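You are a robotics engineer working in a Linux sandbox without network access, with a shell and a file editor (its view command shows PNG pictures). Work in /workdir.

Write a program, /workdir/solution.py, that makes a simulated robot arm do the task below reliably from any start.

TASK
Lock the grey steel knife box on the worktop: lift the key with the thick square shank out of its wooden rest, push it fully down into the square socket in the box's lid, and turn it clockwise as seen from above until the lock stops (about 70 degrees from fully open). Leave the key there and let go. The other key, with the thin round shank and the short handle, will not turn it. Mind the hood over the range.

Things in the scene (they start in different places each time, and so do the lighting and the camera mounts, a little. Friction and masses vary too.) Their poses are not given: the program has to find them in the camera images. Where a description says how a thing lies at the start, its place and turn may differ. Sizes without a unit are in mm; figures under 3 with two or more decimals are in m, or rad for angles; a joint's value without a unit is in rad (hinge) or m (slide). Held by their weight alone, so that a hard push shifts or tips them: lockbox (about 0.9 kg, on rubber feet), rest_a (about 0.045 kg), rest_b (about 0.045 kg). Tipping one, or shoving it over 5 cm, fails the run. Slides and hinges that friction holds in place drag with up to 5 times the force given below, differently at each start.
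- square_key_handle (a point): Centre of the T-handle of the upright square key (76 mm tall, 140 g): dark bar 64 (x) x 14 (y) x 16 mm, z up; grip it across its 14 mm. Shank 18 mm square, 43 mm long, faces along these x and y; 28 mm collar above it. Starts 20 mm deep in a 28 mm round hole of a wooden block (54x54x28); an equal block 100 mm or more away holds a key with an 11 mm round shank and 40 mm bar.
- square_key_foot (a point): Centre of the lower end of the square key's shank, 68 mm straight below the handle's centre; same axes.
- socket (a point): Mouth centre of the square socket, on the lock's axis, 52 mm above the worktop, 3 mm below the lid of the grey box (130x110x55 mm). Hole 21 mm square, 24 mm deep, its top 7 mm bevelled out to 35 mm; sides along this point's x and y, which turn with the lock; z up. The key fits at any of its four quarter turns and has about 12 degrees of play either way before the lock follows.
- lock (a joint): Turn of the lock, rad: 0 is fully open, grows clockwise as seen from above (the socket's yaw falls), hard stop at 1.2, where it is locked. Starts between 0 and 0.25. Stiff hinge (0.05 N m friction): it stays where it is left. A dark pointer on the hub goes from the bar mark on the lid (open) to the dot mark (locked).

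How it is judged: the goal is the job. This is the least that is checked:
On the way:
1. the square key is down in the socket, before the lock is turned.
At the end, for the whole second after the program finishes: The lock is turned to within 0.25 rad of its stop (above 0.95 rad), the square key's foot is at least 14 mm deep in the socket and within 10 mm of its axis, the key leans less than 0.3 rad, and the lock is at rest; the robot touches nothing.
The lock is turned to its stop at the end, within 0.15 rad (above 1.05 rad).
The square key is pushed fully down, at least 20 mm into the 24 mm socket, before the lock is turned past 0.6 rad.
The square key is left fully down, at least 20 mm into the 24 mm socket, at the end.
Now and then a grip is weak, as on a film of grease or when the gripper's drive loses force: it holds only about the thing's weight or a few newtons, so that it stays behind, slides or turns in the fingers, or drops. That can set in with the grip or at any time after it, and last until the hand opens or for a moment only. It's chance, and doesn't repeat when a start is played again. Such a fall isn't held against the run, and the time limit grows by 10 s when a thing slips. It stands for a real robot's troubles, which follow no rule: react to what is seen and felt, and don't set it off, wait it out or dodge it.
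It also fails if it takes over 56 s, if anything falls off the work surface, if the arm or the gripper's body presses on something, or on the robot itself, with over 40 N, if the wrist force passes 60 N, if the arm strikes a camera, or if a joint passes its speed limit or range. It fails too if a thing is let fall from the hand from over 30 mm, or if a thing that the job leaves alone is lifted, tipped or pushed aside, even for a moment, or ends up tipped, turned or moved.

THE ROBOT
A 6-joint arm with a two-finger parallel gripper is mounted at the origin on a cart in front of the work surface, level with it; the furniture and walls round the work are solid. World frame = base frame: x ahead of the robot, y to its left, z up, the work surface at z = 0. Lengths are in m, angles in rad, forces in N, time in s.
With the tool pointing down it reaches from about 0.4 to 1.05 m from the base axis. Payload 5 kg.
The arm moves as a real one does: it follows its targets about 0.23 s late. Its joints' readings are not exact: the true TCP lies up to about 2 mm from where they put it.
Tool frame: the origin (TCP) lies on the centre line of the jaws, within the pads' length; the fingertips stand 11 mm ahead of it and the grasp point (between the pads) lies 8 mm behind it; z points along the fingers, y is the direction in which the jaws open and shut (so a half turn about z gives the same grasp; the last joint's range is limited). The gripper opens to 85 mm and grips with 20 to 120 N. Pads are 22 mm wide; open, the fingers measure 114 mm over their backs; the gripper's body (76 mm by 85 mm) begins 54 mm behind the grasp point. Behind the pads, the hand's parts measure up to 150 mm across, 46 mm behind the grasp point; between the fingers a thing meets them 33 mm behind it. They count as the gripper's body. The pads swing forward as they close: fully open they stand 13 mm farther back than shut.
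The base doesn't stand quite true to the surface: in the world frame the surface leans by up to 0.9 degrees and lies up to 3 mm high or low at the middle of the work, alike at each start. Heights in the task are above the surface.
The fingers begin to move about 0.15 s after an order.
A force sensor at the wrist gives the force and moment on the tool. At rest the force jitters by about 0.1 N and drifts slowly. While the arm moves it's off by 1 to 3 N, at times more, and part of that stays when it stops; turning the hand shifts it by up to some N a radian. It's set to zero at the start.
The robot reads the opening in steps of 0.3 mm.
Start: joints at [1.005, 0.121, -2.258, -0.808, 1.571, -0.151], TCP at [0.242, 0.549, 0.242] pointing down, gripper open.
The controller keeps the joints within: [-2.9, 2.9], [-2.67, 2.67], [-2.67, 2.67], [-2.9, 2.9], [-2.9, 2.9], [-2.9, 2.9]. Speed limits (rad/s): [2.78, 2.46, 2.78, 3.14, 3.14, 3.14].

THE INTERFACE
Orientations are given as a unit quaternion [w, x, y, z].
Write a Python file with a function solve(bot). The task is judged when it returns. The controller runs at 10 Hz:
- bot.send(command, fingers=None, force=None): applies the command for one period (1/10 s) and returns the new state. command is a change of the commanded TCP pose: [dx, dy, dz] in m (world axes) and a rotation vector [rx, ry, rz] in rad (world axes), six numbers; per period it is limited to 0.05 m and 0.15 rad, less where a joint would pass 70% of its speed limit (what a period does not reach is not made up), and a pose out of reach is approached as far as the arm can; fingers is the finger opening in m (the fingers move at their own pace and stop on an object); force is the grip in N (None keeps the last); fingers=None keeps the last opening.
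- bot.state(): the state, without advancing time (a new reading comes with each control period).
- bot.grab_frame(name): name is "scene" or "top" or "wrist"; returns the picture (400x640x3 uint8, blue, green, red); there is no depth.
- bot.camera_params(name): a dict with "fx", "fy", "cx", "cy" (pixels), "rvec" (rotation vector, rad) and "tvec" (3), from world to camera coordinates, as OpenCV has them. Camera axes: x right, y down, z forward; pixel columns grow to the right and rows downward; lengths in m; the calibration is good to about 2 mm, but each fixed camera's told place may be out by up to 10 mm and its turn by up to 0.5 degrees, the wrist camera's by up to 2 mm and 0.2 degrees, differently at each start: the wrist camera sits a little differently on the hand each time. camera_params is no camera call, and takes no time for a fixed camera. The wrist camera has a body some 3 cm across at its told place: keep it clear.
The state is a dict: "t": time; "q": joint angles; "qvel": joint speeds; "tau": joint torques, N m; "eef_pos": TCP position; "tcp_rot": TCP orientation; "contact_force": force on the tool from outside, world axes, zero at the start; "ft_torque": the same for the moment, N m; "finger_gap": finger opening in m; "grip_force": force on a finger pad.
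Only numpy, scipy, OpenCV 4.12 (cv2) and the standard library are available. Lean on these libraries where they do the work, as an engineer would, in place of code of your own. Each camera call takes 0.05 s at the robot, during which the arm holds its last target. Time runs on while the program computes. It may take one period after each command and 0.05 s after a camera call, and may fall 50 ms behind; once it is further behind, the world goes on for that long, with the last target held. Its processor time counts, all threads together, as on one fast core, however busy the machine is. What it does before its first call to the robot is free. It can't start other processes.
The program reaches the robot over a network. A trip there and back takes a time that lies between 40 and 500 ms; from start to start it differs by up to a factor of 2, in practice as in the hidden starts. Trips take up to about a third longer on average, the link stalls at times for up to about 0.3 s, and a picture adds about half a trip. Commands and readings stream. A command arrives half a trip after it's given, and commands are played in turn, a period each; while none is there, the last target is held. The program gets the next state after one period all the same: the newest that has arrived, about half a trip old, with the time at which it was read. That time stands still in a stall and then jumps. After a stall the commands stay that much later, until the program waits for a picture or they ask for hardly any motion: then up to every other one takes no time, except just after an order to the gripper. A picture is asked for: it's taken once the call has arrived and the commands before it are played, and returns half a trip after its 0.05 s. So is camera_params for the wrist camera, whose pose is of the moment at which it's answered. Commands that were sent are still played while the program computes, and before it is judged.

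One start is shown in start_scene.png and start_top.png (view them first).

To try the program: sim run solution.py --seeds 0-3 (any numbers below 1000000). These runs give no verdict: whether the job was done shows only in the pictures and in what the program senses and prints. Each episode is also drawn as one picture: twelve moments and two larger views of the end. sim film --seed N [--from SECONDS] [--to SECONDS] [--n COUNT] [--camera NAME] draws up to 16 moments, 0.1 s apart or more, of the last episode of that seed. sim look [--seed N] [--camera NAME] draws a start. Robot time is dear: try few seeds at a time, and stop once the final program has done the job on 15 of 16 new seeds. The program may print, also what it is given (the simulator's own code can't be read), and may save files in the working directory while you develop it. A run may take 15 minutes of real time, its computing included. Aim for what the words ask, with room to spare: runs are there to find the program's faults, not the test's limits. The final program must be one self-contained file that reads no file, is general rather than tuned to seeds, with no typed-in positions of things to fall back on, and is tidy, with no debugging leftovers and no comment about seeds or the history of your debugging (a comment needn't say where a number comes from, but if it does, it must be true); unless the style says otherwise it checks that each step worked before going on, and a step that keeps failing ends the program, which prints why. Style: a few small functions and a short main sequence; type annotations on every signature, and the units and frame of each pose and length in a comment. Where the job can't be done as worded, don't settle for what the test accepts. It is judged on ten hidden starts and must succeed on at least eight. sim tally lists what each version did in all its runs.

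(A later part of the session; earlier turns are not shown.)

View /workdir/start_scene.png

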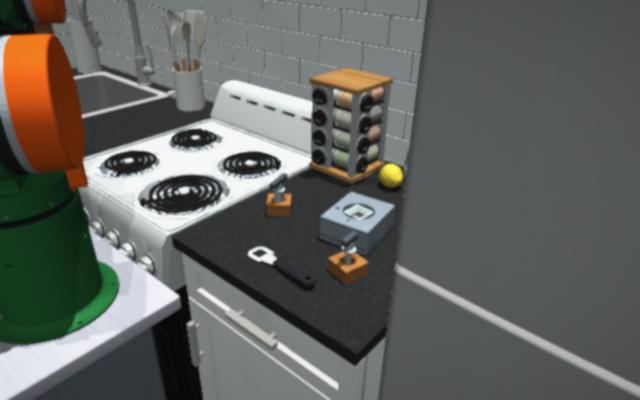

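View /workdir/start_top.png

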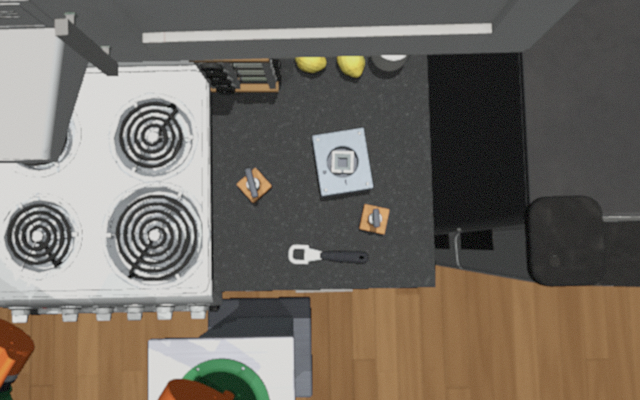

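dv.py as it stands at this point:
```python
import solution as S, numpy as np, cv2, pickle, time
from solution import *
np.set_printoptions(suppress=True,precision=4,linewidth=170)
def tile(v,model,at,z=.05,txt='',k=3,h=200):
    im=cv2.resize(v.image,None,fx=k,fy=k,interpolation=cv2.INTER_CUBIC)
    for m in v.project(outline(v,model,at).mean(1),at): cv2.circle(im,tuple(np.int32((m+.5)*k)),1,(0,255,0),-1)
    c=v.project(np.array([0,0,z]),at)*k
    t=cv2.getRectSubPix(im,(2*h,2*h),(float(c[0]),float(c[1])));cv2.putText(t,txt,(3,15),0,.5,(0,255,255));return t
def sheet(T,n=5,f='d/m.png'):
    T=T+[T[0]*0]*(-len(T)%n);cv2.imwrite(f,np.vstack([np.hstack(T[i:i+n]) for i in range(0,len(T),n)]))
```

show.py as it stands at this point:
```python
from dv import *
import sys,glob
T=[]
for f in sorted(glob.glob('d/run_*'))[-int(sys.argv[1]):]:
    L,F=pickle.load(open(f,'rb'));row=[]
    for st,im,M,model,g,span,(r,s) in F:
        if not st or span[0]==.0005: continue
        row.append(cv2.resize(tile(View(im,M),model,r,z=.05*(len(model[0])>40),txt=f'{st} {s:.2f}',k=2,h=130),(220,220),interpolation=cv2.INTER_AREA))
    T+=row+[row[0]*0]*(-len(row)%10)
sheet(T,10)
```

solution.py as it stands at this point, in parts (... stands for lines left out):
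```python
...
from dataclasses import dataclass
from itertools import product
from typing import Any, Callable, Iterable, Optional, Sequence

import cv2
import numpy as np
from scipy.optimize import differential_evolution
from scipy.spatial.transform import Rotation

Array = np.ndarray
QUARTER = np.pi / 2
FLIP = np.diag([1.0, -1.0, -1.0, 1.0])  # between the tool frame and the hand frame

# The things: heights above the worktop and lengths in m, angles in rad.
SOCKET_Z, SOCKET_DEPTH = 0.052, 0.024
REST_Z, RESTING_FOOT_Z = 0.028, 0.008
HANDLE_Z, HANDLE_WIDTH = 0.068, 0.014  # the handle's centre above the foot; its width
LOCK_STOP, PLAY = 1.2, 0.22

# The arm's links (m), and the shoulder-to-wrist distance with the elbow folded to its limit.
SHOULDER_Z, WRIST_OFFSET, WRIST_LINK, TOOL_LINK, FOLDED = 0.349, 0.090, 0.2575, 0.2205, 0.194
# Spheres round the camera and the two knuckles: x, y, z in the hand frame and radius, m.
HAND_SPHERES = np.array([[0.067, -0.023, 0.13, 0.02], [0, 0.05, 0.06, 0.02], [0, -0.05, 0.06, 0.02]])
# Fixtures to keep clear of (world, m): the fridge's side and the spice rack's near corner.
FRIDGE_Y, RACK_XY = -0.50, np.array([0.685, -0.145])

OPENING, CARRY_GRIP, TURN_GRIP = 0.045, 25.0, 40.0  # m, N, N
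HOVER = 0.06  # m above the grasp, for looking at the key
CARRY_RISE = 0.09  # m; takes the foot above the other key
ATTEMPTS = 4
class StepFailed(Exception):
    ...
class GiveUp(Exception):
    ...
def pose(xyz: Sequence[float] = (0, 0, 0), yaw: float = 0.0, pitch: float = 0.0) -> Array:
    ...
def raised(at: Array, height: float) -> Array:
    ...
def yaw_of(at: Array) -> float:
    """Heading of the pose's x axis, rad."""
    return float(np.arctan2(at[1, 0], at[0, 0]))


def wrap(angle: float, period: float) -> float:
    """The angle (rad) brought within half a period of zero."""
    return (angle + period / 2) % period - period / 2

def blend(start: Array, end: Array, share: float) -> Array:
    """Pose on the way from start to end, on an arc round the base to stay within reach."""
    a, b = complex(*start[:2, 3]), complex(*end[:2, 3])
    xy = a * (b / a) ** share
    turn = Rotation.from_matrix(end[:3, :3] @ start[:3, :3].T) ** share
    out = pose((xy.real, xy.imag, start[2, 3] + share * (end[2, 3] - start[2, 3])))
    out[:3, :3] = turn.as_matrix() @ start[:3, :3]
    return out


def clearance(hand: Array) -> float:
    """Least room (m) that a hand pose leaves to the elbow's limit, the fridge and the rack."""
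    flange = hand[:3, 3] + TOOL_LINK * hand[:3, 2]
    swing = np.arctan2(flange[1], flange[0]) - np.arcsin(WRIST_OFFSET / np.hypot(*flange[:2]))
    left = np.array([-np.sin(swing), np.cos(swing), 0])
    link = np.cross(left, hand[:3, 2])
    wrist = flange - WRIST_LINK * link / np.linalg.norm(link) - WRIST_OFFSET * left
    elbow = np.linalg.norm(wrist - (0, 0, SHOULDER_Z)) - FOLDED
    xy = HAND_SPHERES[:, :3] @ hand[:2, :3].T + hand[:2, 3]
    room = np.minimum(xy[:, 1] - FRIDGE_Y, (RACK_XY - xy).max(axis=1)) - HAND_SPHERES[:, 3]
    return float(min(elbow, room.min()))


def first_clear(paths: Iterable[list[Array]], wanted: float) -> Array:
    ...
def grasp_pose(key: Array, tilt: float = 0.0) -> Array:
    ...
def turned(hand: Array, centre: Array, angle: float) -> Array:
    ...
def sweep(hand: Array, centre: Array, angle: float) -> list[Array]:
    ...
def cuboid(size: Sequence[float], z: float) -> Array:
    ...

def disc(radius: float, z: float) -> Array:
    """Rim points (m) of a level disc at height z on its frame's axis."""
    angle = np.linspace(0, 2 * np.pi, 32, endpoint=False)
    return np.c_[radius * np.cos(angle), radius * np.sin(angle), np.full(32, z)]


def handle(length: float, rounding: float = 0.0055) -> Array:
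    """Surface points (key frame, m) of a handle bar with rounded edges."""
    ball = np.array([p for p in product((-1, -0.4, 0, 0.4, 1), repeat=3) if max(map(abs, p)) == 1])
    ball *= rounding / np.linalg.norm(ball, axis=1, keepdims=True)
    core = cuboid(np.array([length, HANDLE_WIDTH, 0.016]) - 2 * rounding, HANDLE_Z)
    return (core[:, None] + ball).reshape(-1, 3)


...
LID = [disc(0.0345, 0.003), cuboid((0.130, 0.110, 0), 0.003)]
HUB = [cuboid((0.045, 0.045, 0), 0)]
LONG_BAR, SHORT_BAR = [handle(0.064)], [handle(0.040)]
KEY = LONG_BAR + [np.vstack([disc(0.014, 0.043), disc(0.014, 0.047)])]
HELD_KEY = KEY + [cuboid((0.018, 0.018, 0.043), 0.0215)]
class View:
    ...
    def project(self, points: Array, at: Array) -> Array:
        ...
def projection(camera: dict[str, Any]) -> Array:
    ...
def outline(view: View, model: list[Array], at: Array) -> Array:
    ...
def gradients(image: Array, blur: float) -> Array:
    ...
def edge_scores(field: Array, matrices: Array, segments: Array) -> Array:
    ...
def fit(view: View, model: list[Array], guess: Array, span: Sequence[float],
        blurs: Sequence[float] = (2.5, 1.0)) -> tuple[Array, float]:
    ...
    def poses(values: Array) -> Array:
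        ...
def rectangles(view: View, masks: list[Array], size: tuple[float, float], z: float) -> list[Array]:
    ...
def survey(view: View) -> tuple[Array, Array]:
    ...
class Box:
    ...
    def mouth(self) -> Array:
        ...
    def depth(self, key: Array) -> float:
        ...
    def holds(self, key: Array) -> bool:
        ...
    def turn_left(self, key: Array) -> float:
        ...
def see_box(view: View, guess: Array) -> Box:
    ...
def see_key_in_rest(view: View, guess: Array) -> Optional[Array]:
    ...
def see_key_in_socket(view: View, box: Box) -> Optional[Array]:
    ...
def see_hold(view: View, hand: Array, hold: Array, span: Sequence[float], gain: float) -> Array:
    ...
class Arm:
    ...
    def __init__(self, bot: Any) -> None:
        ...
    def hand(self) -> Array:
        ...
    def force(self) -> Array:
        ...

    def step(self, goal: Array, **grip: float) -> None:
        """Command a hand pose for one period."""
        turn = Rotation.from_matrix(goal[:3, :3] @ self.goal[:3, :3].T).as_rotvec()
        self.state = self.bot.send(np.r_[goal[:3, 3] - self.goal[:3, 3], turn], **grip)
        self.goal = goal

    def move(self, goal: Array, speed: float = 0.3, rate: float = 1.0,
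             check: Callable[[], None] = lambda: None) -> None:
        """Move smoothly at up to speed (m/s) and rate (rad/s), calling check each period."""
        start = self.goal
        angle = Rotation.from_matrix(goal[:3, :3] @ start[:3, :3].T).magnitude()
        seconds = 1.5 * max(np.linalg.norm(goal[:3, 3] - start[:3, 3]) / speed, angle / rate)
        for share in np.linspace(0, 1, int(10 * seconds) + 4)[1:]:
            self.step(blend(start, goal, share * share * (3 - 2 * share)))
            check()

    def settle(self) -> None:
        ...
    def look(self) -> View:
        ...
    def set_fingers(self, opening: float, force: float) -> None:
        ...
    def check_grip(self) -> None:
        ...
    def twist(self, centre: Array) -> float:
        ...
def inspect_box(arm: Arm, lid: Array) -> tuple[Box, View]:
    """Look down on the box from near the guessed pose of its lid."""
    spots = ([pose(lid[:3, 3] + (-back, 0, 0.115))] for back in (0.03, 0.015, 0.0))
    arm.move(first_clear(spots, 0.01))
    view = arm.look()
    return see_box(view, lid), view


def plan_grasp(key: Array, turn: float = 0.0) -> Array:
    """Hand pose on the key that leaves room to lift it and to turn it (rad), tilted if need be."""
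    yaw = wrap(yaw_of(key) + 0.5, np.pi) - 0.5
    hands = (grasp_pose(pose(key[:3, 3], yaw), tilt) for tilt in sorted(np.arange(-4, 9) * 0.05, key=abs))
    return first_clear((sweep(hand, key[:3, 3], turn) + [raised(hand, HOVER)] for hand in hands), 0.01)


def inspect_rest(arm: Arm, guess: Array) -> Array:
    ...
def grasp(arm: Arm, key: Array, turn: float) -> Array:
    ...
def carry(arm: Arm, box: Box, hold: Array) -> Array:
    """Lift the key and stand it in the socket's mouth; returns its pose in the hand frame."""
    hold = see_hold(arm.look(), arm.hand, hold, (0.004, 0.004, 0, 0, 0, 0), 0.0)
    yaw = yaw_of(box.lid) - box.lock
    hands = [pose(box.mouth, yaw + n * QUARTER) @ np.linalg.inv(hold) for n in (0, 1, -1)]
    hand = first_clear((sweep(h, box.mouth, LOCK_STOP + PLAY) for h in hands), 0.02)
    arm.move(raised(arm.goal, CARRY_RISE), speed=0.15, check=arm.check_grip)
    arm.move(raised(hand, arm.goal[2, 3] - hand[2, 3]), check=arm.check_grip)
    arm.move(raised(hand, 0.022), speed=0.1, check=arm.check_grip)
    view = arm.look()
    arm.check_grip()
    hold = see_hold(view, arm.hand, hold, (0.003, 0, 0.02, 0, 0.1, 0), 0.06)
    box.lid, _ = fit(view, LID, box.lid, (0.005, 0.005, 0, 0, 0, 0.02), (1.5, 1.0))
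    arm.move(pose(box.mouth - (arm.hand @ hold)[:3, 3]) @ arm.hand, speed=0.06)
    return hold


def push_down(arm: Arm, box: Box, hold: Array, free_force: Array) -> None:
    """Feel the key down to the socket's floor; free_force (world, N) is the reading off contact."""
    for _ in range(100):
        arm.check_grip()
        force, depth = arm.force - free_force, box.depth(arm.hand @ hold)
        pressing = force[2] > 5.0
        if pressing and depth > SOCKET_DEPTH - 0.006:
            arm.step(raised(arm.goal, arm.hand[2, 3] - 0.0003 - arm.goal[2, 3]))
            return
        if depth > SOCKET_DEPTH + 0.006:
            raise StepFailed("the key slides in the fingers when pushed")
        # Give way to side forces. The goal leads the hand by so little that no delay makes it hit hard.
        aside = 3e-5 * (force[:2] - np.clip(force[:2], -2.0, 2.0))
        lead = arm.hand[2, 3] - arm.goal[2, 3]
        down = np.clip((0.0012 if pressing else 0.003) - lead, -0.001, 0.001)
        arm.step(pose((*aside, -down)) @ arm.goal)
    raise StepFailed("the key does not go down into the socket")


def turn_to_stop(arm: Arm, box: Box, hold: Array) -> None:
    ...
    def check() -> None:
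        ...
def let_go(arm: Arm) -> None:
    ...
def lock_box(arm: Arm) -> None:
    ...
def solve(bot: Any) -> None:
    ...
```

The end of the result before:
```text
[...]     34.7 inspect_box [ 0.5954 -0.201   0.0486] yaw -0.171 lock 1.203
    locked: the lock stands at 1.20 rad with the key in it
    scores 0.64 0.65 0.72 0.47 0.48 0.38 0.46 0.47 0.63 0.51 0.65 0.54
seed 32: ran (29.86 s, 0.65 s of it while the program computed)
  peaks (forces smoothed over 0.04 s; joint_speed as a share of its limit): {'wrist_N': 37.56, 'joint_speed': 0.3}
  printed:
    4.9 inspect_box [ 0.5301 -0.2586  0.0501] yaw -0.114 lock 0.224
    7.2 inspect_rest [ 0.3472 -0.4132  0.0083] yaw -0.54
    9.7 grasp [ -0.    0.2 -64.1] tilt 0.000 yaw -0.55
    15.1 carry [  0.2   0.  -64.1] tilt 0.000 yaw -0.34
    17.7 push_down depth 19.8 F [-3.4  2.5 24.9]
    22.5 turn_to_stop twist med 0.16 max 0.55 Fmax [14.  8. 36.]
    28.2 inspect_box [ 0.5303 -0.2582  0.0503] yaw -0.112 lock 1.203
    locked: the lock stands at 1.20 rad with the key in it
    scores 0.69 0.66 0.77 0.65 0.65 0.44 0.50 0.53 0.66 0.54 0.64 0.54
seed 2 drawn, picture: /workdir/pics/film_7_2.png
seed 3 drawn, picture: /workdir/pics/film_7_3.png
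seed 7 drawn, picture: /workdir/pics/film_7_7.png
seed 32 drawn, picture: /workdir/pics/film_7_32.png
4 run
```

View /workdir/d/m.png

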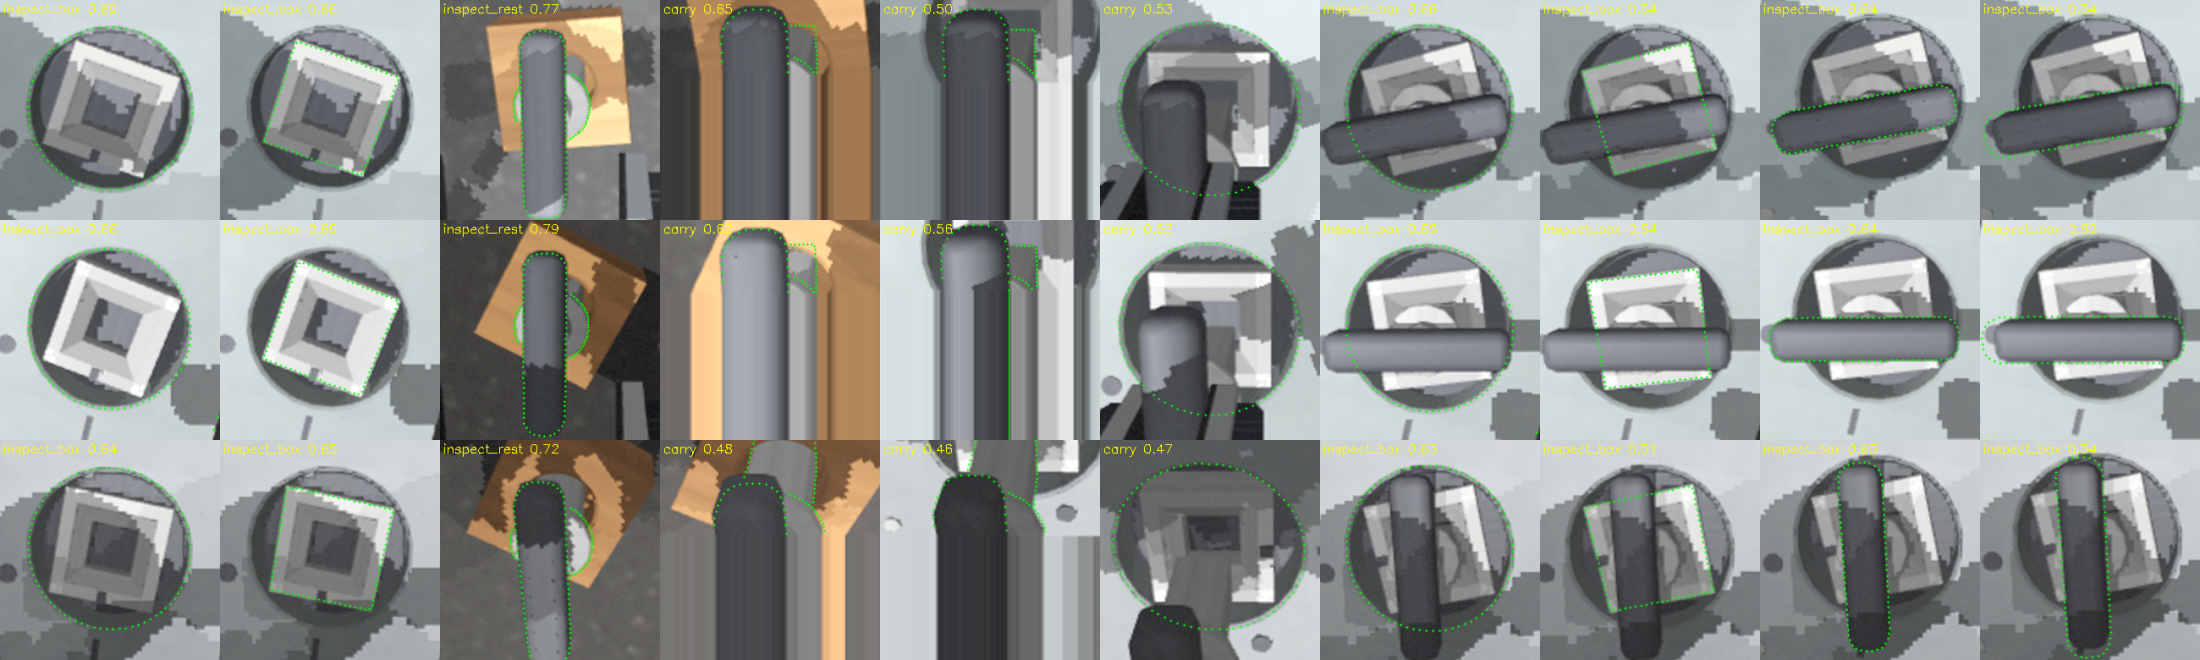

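```bash
cd /workdir; ls d/run*; cat > t10.py <<'E'
from dv import *
import glob
R=[pickle.load(open(f,'rb')) for f in sorted(glob.glob('d/run_*'))]
l,p=pickle.load(open('d/ex1.pkl','rb'));d={x[0]:View(x[1],projection(x[2])) for x in p}
obs=[(d[n],pose((.4765,-.1555,.004),-.537)) for n in('key','key2','key3','other','box2')]
for L,F in R:
    for st,im,M,model,g,span,(r,s) in F:
        if st=='inspect_rest': obs.append((View(im,M),r))
def hd(rad,L=.064,W=.014,H=.016):
    ball=np.array([p for p in product((-1,-.4,0,.4,1),repeat=3) if max(map(abs,p))==1]);ball=ball/np.linalg.norm(ball,axis=1,keepdims=True)*rad
    return (cuboid(np.array([L,W,H])-2*np.array(rad),.068)[:,None]+ball).reshape(-1,3)
for rad in [(5.5,5.5,5.5),(4,4,4),(3,3,3),(3,5,5),(4,5,5),(4,6,6),(5,4,4),(4.5,4.5,4.5)]:
    m=[hd(np.array(rad)*1e-3)];o=[fit(v,m,g,(.005,.005,.008,0,0,.04),(1.5,.8,.8)) for v,g in obs]
    print(rad,np.mean([s for _,s in o]).round(3),np.array([k[2,3]*1e3 for k,_ in o]).round(1))
T=[tile(v,[hd(np.array([.004]*3))]+HELD_KEY[1:],fit(v,[hd(np.array([.004]*3))],g,(.005,.005,.008,0,0,.04),(1.5,.8,.8))[0],k=4,h=240) for v,g in obs]
sheet(T,4)
L,F=R[-1]
for st,s,g,tw in L:
    if st in('push_down',): print(st,round(s['t'],1),round(s['eef_pos'][2]*1e3,1),round(g[2,3]*1e3,1),s['contact_force'].round(1))
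E
OMP_NUM_THREADS=1 python t10.py
```

View /workdir/d/m.png

```text
d/run_179921366675.pkl
d/run_179921366780.pkl
d/run_179921367235.pkl
(5.5, 5.5, 5.5) 0.707 [ 6.9  5.   5.1  9.   7.1 10.4  4.5  6. ]
(4, 4, 4) 0.714 [ 1.9  2.  -1.2  1.3 -0.9  5.8  0.4  1.7]
(3, 3, 3) 0.702 [ 0.  -0.7 -4.6 -3.3 -5.9  3.6 -2.9 -1.8]
(3, 5, 5) 0.713 [3.3 1.5 1.2 3.6 0.9 6.7 0.9 1.9]
(4, 5, 5) 0.714 [3.5 3.5 2.7 4.7 3.  7.3 2.5 3.1]
(4, 6, 6) 0.705 [ 5.4  5.2  4.6  8.6  6.1 10.6  3.7  5.5]
(5, 4, 4) 0.712 [2.4 1.5 0.  2.3 0.3 6.3 0.9 2.1]
(4.5, 4.5, 4.5) 0.714 [2.7 1.9 0.8 3.4 1.4 7.7 0.8 3.7]
push_down 18.9 113.8 112.2 [-2.8 -1.9 -1.5]
push_down 19.0 111.9 111.2 [-2.  -1.9 -2.3]
push_down 19.1 111.2 110.2 [-1.6 -2.1 -2.1]
push_down 19.2 111.6 109.2 [-1.8 -1.7 -2.1]
push_down 19.3 111.5 108.6 [-2.2 -1.8 -1.9]
push_down 19.4 110.3 108.5 [-2.3 -2.2 -1.9]
push_down 19.5 108.8 107.5 [-2.4 -1.3 -2.2]
push_down 19.6 108.0 106.5 [-2.  -1.5 -2. ]
push_down 19.7 107.6 105.5 [-2.3 -1.7 -1.7]
push_down 19.8 107.2 104.6 [-2.3 -1.8 -1.9]
push_down 19.9 106.1 104.2 [-2.  -1.7 -1.8]
push_down 20.0 105.1 103.2 [-2.2 -1.6 -1.8]
push_down 20.1 104.1 102.2 [-2.5 -1.4 -1.6]
push_down 20.2 103.4 101.2 [-2.  -1.3 -1.4]
push_down 20.3 102.8 100.4 [-2.2 -1.5 -1.5]
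push_down 20.4 101.8 99.8 [-2.1 -1.4 -2. ]
push_down 20.5 100.6 98.8 [-2.3 -1.8 -1.8]
push_down 20.6 99.8 97.8 [-2.  -1.8 -1.5]
push_down 20.7 99.1 96.8 [-2.3 -1.8 -1.7]
push_down 20.8 98.2 96.1 [-2.  -1.6 -1.6]
push_down 20.9 97.3 95.2 [-2.2 -1.2 -1.7]
push_down 21.0 96.2 94.3 [-2.  -1.3 -1.8]
push_down 21.1 95.2 93.3 [-2.1 -1.4 -1.6]
push_down 21.2 94.4 92.3 [-2.  -1.7 -1.7]
push_down 21.3 93.5 91.4 [-1.9 -1.5 -2. ]
push_down 21.4 92.5 90.5 [-2.1 -1.6 -1.8]
push_down 21.5 91.4 89.5 [-2.2 -1.7 -1.6]
push_down 21.6 91.0 88.5 [-3.7 -0.6 11.9]
push_down 21.7 91.0 90.7 [-4.9 -0.5 19.8]
```

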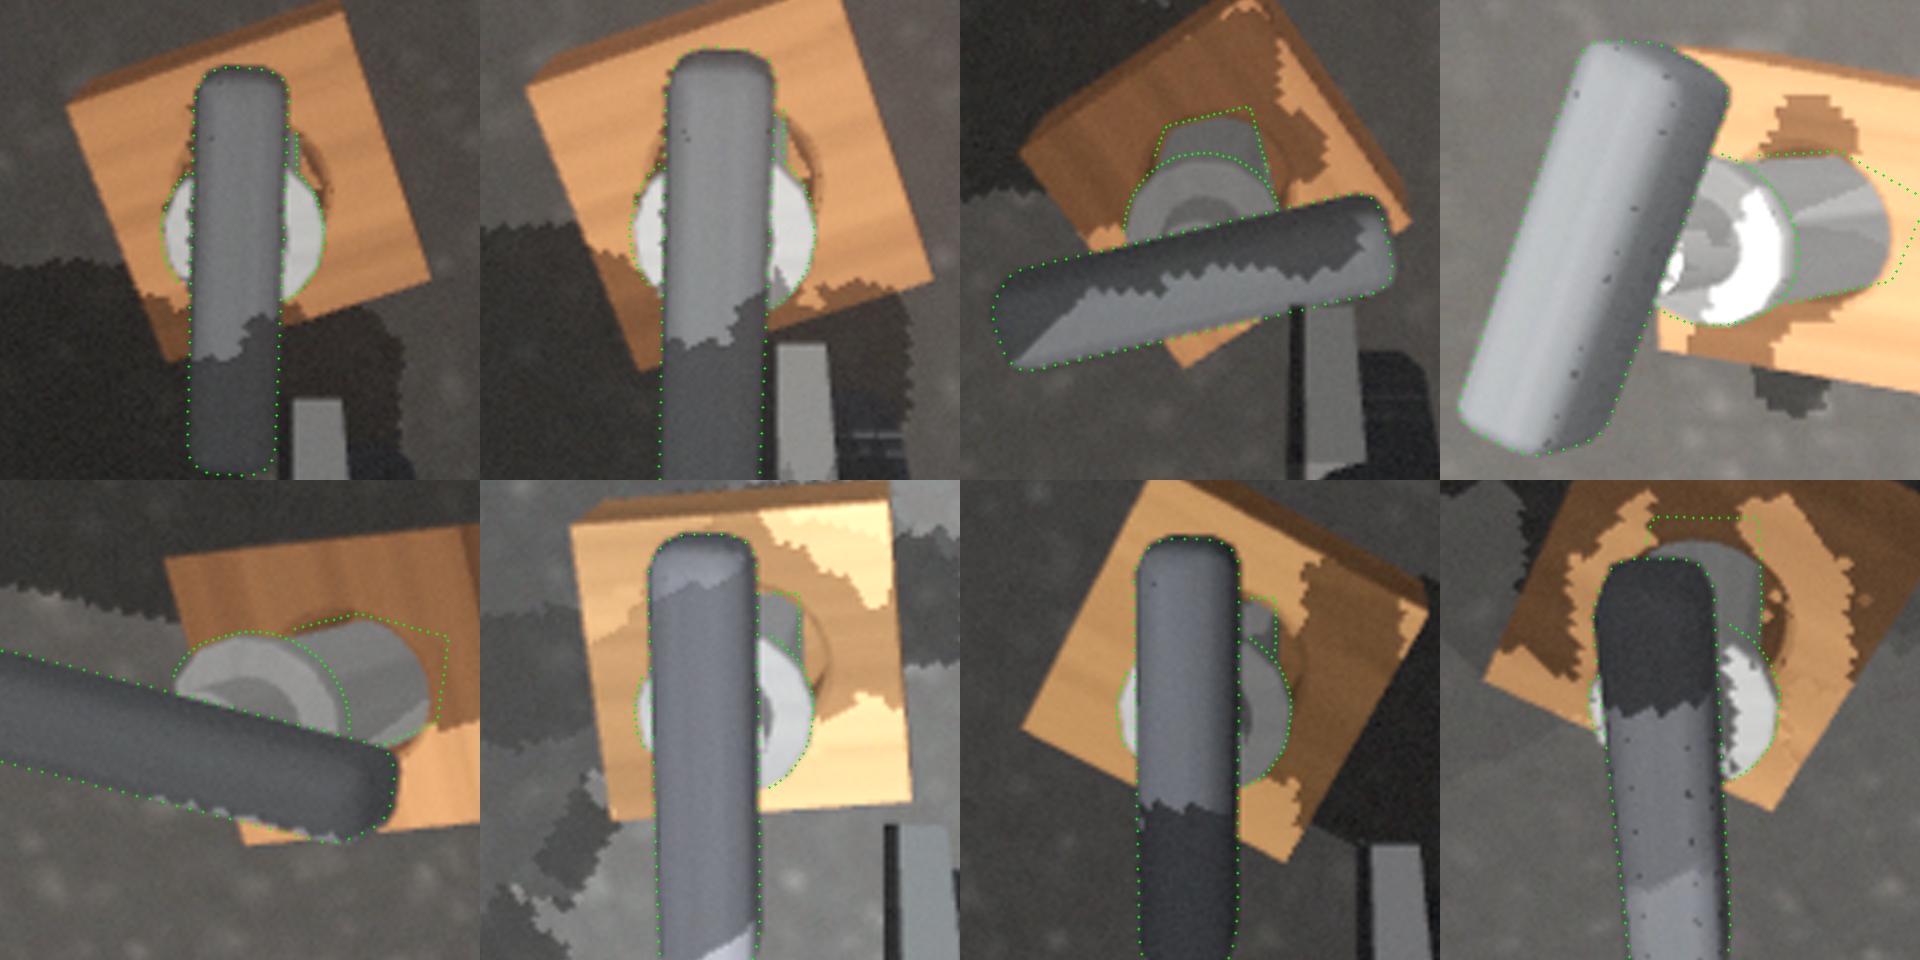

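```bash
cd /workdir; python - <<'E'
s=open('solution.py').read()
def rep(a,b):
    global s
    assert s.count(a)==1,a
    s=s.replace(a,b)
rep('''def handle(length: float, rounding: float = 0.0055) -> Array:
    """Surface points (key frame, m) of a handle bar with rounded edges."""
''','''def handle(length: float) -> Array:
    """Surface points (key frame, m) of a handle bar of this length (m), with rounded edges."""
    rounding = np.array([0.004, 0.005, 0.005])
''')
rep('''    """Heading of the pose's x axis, rad."""
    return float(np.arctan2(at[1, 0], at[0, 0]))


def wrap(angle: float, period: float) -> float:
    """The angle (rad) brought within half a period of zero."""
    return (angle + period / 2) % period - period / 2
''','''    """Heading (rad) of the pose's x axis, counted so as not to cross the last joint's limit."""
    return wrap(float(np.arctan2(at[1, 0], at[0, 0])), 2 * np.pi, MID_YAW)


def wrap(angle: float, period: float, middle: float = 0.0) -> float:
    """The angle brought within half a period of the middle (all rad)."""
    return (angle - middle + period / 2) % period - period / 2 + middle
''')
rep('''    turn = Rotation.from_matrix(end[:3, :3] @ start[:3, :3].T) ** share
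    out = pose((xy.real, xy.imag, start[2, 3] + share * (end[2, 3] - start[2, 3])))
    out[:3, :3] = turn.as_matrix() @ start[:3, :3]
    return out
''','''    z = start[2, 3] + share * (end[2, 3] - start[2, 3])
    out = pose((xy.real, xy.imag, z), yaw_of(start) + share * (yaw_of(end) - yaw_of(start)))
    leans = Rotation.from_matrix([(pose(yaw=-yaw_of(at)) @ at)[:3, :3] for at in (start, end)])
    out[:3, :3] = out[:3, :3] @ Slerp([0, 1], leans)(share).as_matrix()
    return out
''')
rep("import Rotation","import Rotation, Slerp")
rep('''# Spheres round''','''MID_YAW, YAW_RANGE = -0.5, 2.9  # rad: hand yaw with the last joint mid-range over the worktop; its range
# Spheres round''')
rep('''    return float(min(elbow, room.min()))''','''    last_joint = 0.1 * (YAW_RANGE - abs(yaw_of(hand) - swing))  # 0.1 rad counts as 10 mm
    return float(min(elbow, last_joint, room.min()))''')
rep("leaves to the elbow's limit,","leaves to the joints' limits,")
rep('''        angle = Rotation.from_matrix(goal[:3, :3] @ start[:3, :3].T).magnitude()
''','''        angle = np.hypot(yaw_of(goal) - yaw_of(start), np.linalg.norm(goal[2, :3] - start[2, :3]))
''')
rep("rate: float = 1.0","rate: float = 1.3")
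rep("wrap(yaw_of(key) + 0.5, np.pi) - 0.5","wrap(yaw_of(key), np.pi, -0.3)")
rep('''    spots = ([pose(lid[:3, 3] + (-back, 0, 0.115))] for back in (0.03, 0.015, 0.0))
''','''    spots = ([pose(lid[:3, 3], yaw) @ pose((-back, 0, 0.115))]
             for yaw in (yaw_of(arm.goal), 0.0) for back in (0.03, 0.015, 0.0))
''')
rep("for h in hands), 0.02)","for h in hands), 0.015)")
rep("depth > SOCKET_DEPTH - 0.006:\n            arm.step(raised(arm.goal, arm.hand[2, 3] - 0.0003 - arm.goal[2, 3]))","depth > SOCKET_DEPTH - 0.007:\n            arm.step(raised(arm.goal, arm.hand[2, 3] + 0.0003 - arm.goal[2, 3]))")
rep("- lead, -0.001, 0.001)","- lead, -0.001, 0.001 if depth < 0.016 else 0.0005)")
open('solution.py','w').write(s)
h=open('harness.txt').read().replace("{int(_tm.time()*100)}","{int(_tm.time())}_{abs(_LOG[-1][1][\"q\"][0]):.5f}");open('harness.txt','w').write(h)
E
rm d/run_*; cat solution.py harness.txt > dev.py; sim run dev.py --seeds 6,13,19,31,41,46; python show.py 6
```

View /workdir/d/m.png

```text
seed 6: ran (30.98 s, 0.66 s of it while the program computed)
  peaks (forces smoothed over 0.04 s; joint_speed as a share of its limit): {'wrist_N': 32.32, 'joint_speed': 0.3}
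  printed:
    5.3 inspect_box [ 0.5019 -0.2585  0.0507] yaw -0.079 lock 0.033
    7.3 inspect_rest [ 0.4476 -0.4209  0.0062] yaw -0.36
    9.8 grasp [  0.1   1.2 -63.8] tilt -0.000 yaw -0.36
    15.1 carry [ -0.1  -0.3 -63.8] tilt -0.000 yaw -0.11
    20.1 push_down depth 26.7 F [-2.8  2.9  9.2]
    25.4 turn_to_stop twist med 0.34 max 0.71 Fmax [11.  8. 31.]
    29.4 inspect_box [ 0.5024 -0.2573  0.0515] yaw -0.083 lock 1.200
    locked: the lock stands at 1.20 rad with the key in it
    scores 0.70 0.67 0.78 0.51 0.63 0.51 0.53 0.52 0.68 0.54 0.66 0.54
seed 13: ran (28.63 s, 0.67 s of it while the program computed)
  peaks (forces smoothed over 0.04 s; joint_speed as a share of its limit): {'wrist_N': 23.53, 'joint_speed': 0.3}
  printed:
    4.3 inspect_box [ 0.5789 -0.0953  0.0462] yaw -0.147 lock 0.200
    6.1 inspect_rest [ 0.5535 -0.2284  0.0032] yaw -0.30
    8.7 grasp [  0.2   0.7 -63.3] tilt -0.001 yaw -0.30
    13.5 carry [ -0.3  -0.7 -63.3] tilt -0.001 yaw -0.35
    18.2 push_down depth 24.9 F [-1.5  1.5 13.4]
    23.1 turn_to_stop twist med 0.09 max 0.48 Fmax [ 8.  9. 21.]
    26.9 inspect_box [ 0.5778 -0.0934  0.0474] yaw -0.150 lock 1.214
    locked: the lock stands at 1.21 rad with the key in it
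    scores 0.58 0.58 0.75 0.45 0.59 0.45 0.45 0.48 0.61 0.54 0.62 0.47
seed 19: ran (31.66 s, 0.67 s of it while the program computed)
  peaks (forces smoothed over 0.04 s; joint_speed as a share of its limit): {'wrist_N': 28.6, 'joint_speed': 0.3}
  printed:
    5.2 inspect_box [ 0.6262 -0.2106  0.0481] yaw -0.266 lock 0.030
    7.4 inspect_rest [ 0.4037 -0.2124  0.0014] yaw 0.02
    10.0 grasp [  7.2   0.2 -63.8] tilt -0.100 yaw 0.02
    15.6 carry [  7.3   1.3 -63.8] tilt -0.100 yaw -0.30
    20.9 push_down depth 27.7 F [-6.8  3.6 17. ]
    26.3 turn_to_stop twist med 0.11 max 0.51 Fmax [11.  5. 28.]
    30.1 inspect_box [ 0.6254 -0.2099  0.048 ] yaw -0.310 lock 1.204
    locked: the lock stands at 1.20 rad with the key in it
    scores 0.61 0.62 0.70 0.50 0.57 0.42 0.44 0.48 0.64 0.50 0.55 0.44
seed 31: ran (29.17 s, 0.68 s of it while the program computed)
  peaks (forces smoothed over 0.04 s; joint_speed as a share of its limit): {'wrist_N': 18.76, 'joint_speed': 0.3}
  printed:
    5.5 inspect_box [ 0.5639 -0.3764  0.0504] yaw -0.023 lock 0.131
    7.6 inspect_rest [ 0.4568 -0.2386  0.0033] yaw -0.38
    10.2 grasp [  0.1  -0.1 -64. ] tilt -0.000 yaw -0.38
    15.4 carry [  0.1  -1.4 -64. ] tilt -0.000 yaw -0.15
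    19.4 push_down depth 25.5 F [-1.9  1.   9.4]
    24.3 turn_to_stop twist med 0.11 max 0.42 Fmax [11.  5. 16.]
    27.6 inspect_box [ 0.5622 -0.3763  0.0488] yaw -0.038 lock 1.204
    locked: the lock stands at 1.20 rad with the key in it
    scores 0.65 0.66 0.80 0.65 0.69 0.51 0.55 0.52 0.67 0.55 0.64 0.53
seed 41: ran (29.5 s, 0.66 s of it while the program computed)
  peaks (forces smoothed over 0.04 s; joint_speed as a share of its limit): {'wrist_N': 21.56, 'joint_speed': 0.3}
  printed:
    4.6 inspect_box [ 0.5229 -0.1431  0.0496] yaw 0.190 lock 0.149
    7.4 inspect_rest [ 0.3691 -0.4221  0.0079] yaw 0.59
    9.9 grasp [  0.1   0.1 -63.9] tilt 0.000 yaw 0.59
    15.7 carry [  1.   -0.1 -63.9] tilt 0.000 yaw 0.04
    19.6 push_down depth 26.1 F [-1.7  1.9 16.3]
    24.4 turn_to_stop twist med 0.09 max 0.42 Fmax [ 8.  3. 22.]
    27.9 inspect_box [ 0.5222 -0.142   0.0494] yaw 0.190 lock 1.200
    locked: the lock stands at 1.20 rad with the key in it
    scores 0.63 0.67 0.75 0.57 0.59 0.43 0.47 0.46 0.59 0.50 0.62 0.48
seed 46: ran (28.48 s, 0.53 s of it while the program computed)
  peaks (forces smoothed over 0.04 s; joint_speed as a share of its limit): {'wrist_N': 29.79, 'joint_speed': 0.3}
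  printed:
    4.8 inspect_box [ 0.5281 -0.2528  0.049 ] yaw 0.070 lock 0.210
    6.9 inspect_rest [ 0.4221 -0.0828  0.0006] yaw -0.56
    9.5 grasp [ 14.3  -0.1 -62.7] tilt -0.198 yaw -0.56
    14.7 carry [ 15.1  -0.  -60.3] tilt -0.192 yaw -0.14
    18.5 push_down depth 24.3 F [-1.8  1.6 12.9]
    23.2 turn_to_stop twist med 0.22 max 0.38 Fmax [10.  6. 29.]
    26.9 inspect_box [ 0.5277 -0.2531  0.0489] yaw 0.051 lock 1.209
    locked: the lock stands at 1.21 rad with the key in it
    scores 0.63 0.52 0.73 0.54 0.60 0.28 0.42 0.47 0.62 0.47 0.44 0.39
seed 6 drawn, picture: /workdir/pics/film_13_6.png
seed 13 drawn, picture: /workdir/pics/film_13_13.png
seed 19 drawn, picture: /workdir/pics/film_13_19.png
seed 31 drawn, picture: /workdir/pics/film_13_31.png
seed 41 drawn, picture: /workdir/pics/film_13_41.png
seed 46 drawn, picture: /workdir/pics/film_13_46.png
6 run
```

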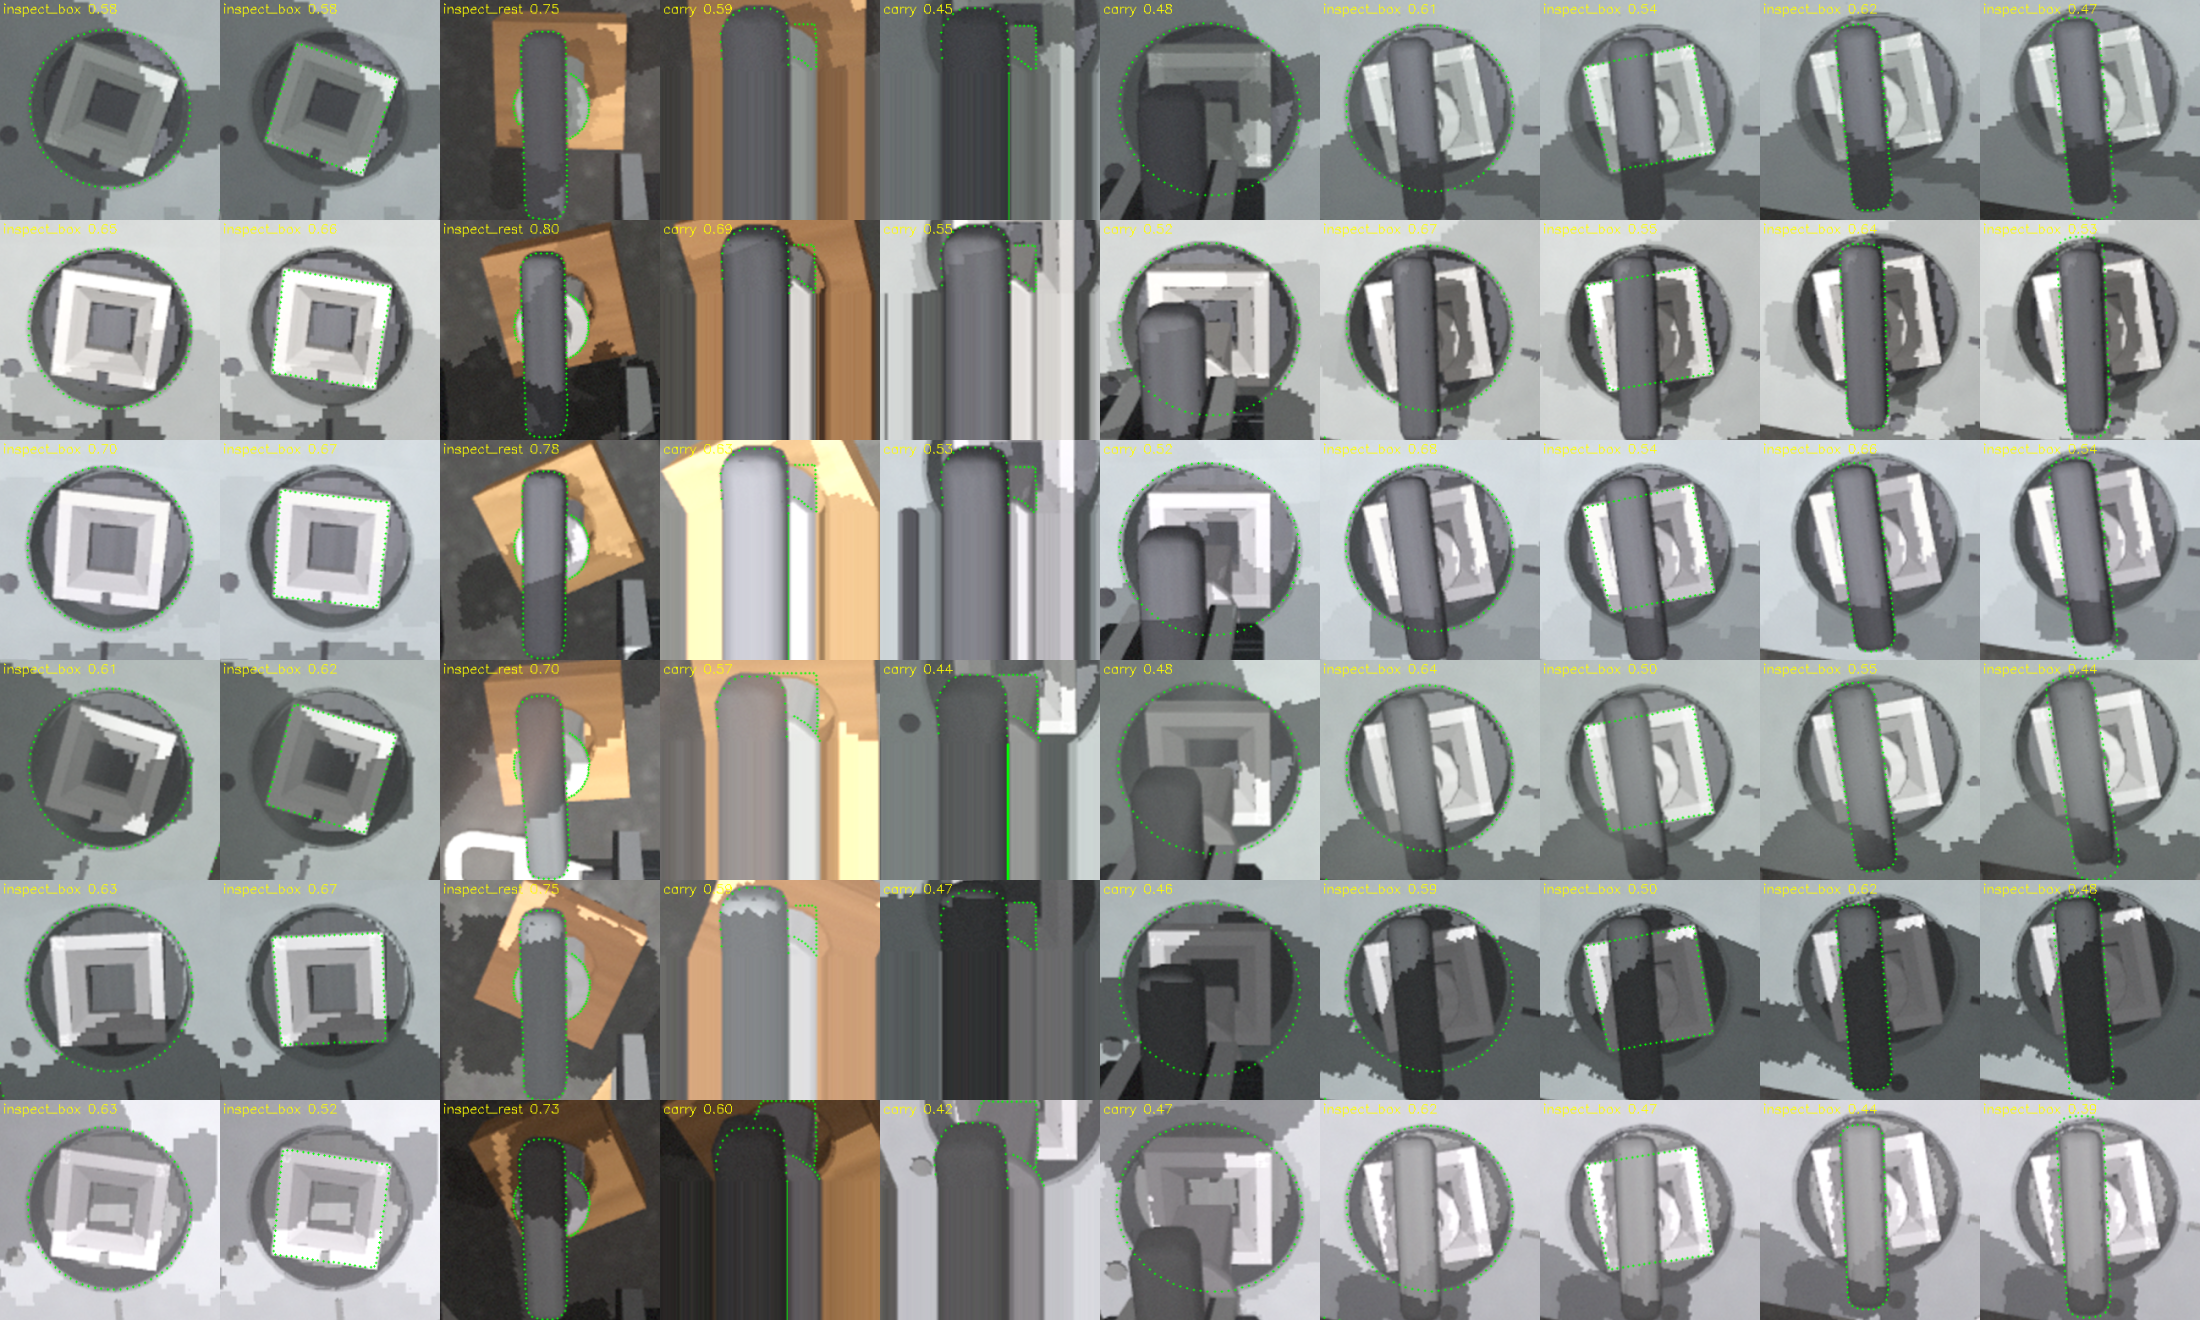

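```bash
cd /workdir; cat > t11.py <<'E'
from dv import *
import glob,sys
for f in sorted(glob.glob('d/run_*'))[-int(sys.argv[1]):]:
    L,F=pickle.load(open(f,'rb'));T=[x for x in L if x[0]=='turn_to_stop']
    y=np.array([yaw_of(x[2]) for x in T]);n=int(np.argmin(y))+8;T=T[:n]
    print(f,'creep steps',int((np.abs(np.diff(y)+.01)<1e-4).sum()))
    print(' tw',' '.join(f'{x[3]:.2f}' for x in T));print(' Fz',' '.join(f'{x[1]["contact_force"][2]:4.0f}' for x in T))
E
python t11.py 6
```

```text
d/run_1799213770_0.26776.pkl creep steps 19
 tw -0.08 -0.05 -0.04 -0.05 0.01 0.03 0.04 0.06 0.07 0.11 0.11 0.13 0.10 0.11 0.11 0.10 0.10 0.11 0.08 0.09 0.08 0.10 0.09 0.08 0.08 0.07 0.08 0.07 0.07 0.08 0.09 0.08 0.08 0.08 0.08 0.12 0.10 0.12 0.12 0.11 0.13 0.14 0.15 0.21 0.28 0.33 0.39 0.41 0.48 0.48 0.31 0.08
 Fz   17   21   19   15   12   13   14   15   18   19   20   19   19   19   19   20   19   19   20   20   19   19   19   19   19   19   19   19   19   19   19   20   19   19   19   20   19   19   19   19   20   19   17   17   17   17   17   15   14   14   15   15
d/run_1799213770_0.69366.pkl creep steps 18
 tw 0.03 0.02 0.02 0.06 0.11 0.10 0.13 0.12 0.12 0.11 0.12 0.13 0.13 0.13 0.11 0.11 0.10 0.10 0.13 0.11 0.11 0.11 0.11 0.11 0.09 0.09 0.11 0.11 0.11 0.12 0.11 0.10 0.09 0.10 0.11 0.10 0.11 0.09 0.09 0.10 0.12 0.20 0.24 0.28 0.34 0.42 0.40 0.33 0.13 0.04 0.00 0.02
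 Fz   14   13   13   13   12   12   13   14   16   15   15   15   15   15   14   12    8    6    6    3    4    5    5    5    5    3    5    5    5    5    5    4    4    4    5    5    4    5    4    5    4    4    3    2    3    5    3    4    4    4    4    4
d/run_1799213771_0.59362.pkl creep steps 19
 tw 0.10 0.12 0.12 0.11 0.13 0.14 0.17 0.19 0.23 0.22 0.22 0.25 0.27 0.31 0.33 0.32 0.34 0.32 0.32 0.35 0.34 0.33 0.35 0.34 0.35 0.34 0.34 0.34 0.36 0.33 0.36 0.35 0.35 0.35 0.35 0.35 0.35 0.34 0.36 0.34 0.34 0.35 0.35 0.35 0.34 0.39 0.47 0.54 0.58 0.61 0.69 0.71 0.64 0.34 0.24
 Fz    9   28   31   27   19   15   15   16   17   18   19   19   18   19   20   21   22   22   21   21   22   21   23   22   22   23   23   23   22   23   23   22   23   22   23   23   22   22   23   23   23   23   23   23   23   23   23   23   23   21   21   21   20   21   20
d/run_1799213774_0.41718.pkl creep steps 21
 tw 0.01 0.03 0.02 0.02 0.03 0.05 0.06 0.06 0.08 0.09 0.07 0.12 0.11 0.13 0.12 0.13 0.12 0.14 0.13 0.13 0.12 0.13 0.13 0.14 0.12 0.13 0.12 0.11 0.10 0.12 0.12 0.10 0.10 0.11 0.10 0.10 0.11 0.10 0.11 0.12 0.11 0.11 0.10 0.11 0.10 0.11 0.19 0.24 0.28 0.33 0.41 0.44 0.51 0.42 0.21 0.07 0.01
 Fz   21   28   25   19   13   13   13   13   13   11    9    7    8    6    5    1   -3   -5   -5   -5   -4   -4   -5   -5   -5   -5   -6   -5   -4   -3    0    2    2    2    2    2    2    2    2    2    2    3    2    2    2    2    3    4    5    6    6    7    8    9   24   25   22
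d/run_1799213797_0.39311.pkl creep steps 17
 tw -0.01 -0.00 -0.00 0.00 0.00 0.01 0.02 0.02 0.05 0.07 0.09 0.12 0.11 0.11 0.09 0.10 0.09 0.08 0.10 0.10 0.09 0.09 0.08 0.10 0.09 0.09 0.06 0.08 0.09 0.09 0.07 0.08 0.08 0.08 0.09 0.09 0.09 0.08 0.07 0.07 0.14 0.21 0.25 0.31 0.38 0.42 0.38 0.14 0.04 -0.00 0.01
 Fz   22   21   19   16   13   13   14   13   13   15   18   17   18   18   18   18   18   18   18   18   18   16   16   17   17   17   17   17   17   16   16   16   16   16   16   16   16   16   15   16   16   17   16   16   16   16   16   16   17   16   15
d/run_1799213798_0.56556.pkl creep steps 17
 tw -0.03 -0.02 -0.01 -0.00 0.03 0.03 0.04 0.04 0.07 0.06 0.13 0.19 0.20 0.18 0.19 0.20 0.23 0.23 0.24 0.22 0.22 0.23 0.21 0.24 0.21 0.22 0.22 0.25 0.21 0.23 0.23 0.24 0.24 0.24 0.23 0.23 0.23 0.25 0.24 0.23 0.24 0.33 0.38 0.34 0.38 0.37 0.14 0.07 0.02 0.02
 Fz   21   20   20   18   17   21   21   21   23   25   28   29   29   27   23   26   24   25   21   10    4    5    6    6    7    7    8    7    6    6    6    6    6    6    6    6    6    6    6    6    6    6    5    2    4    7   27   26   20   19
```

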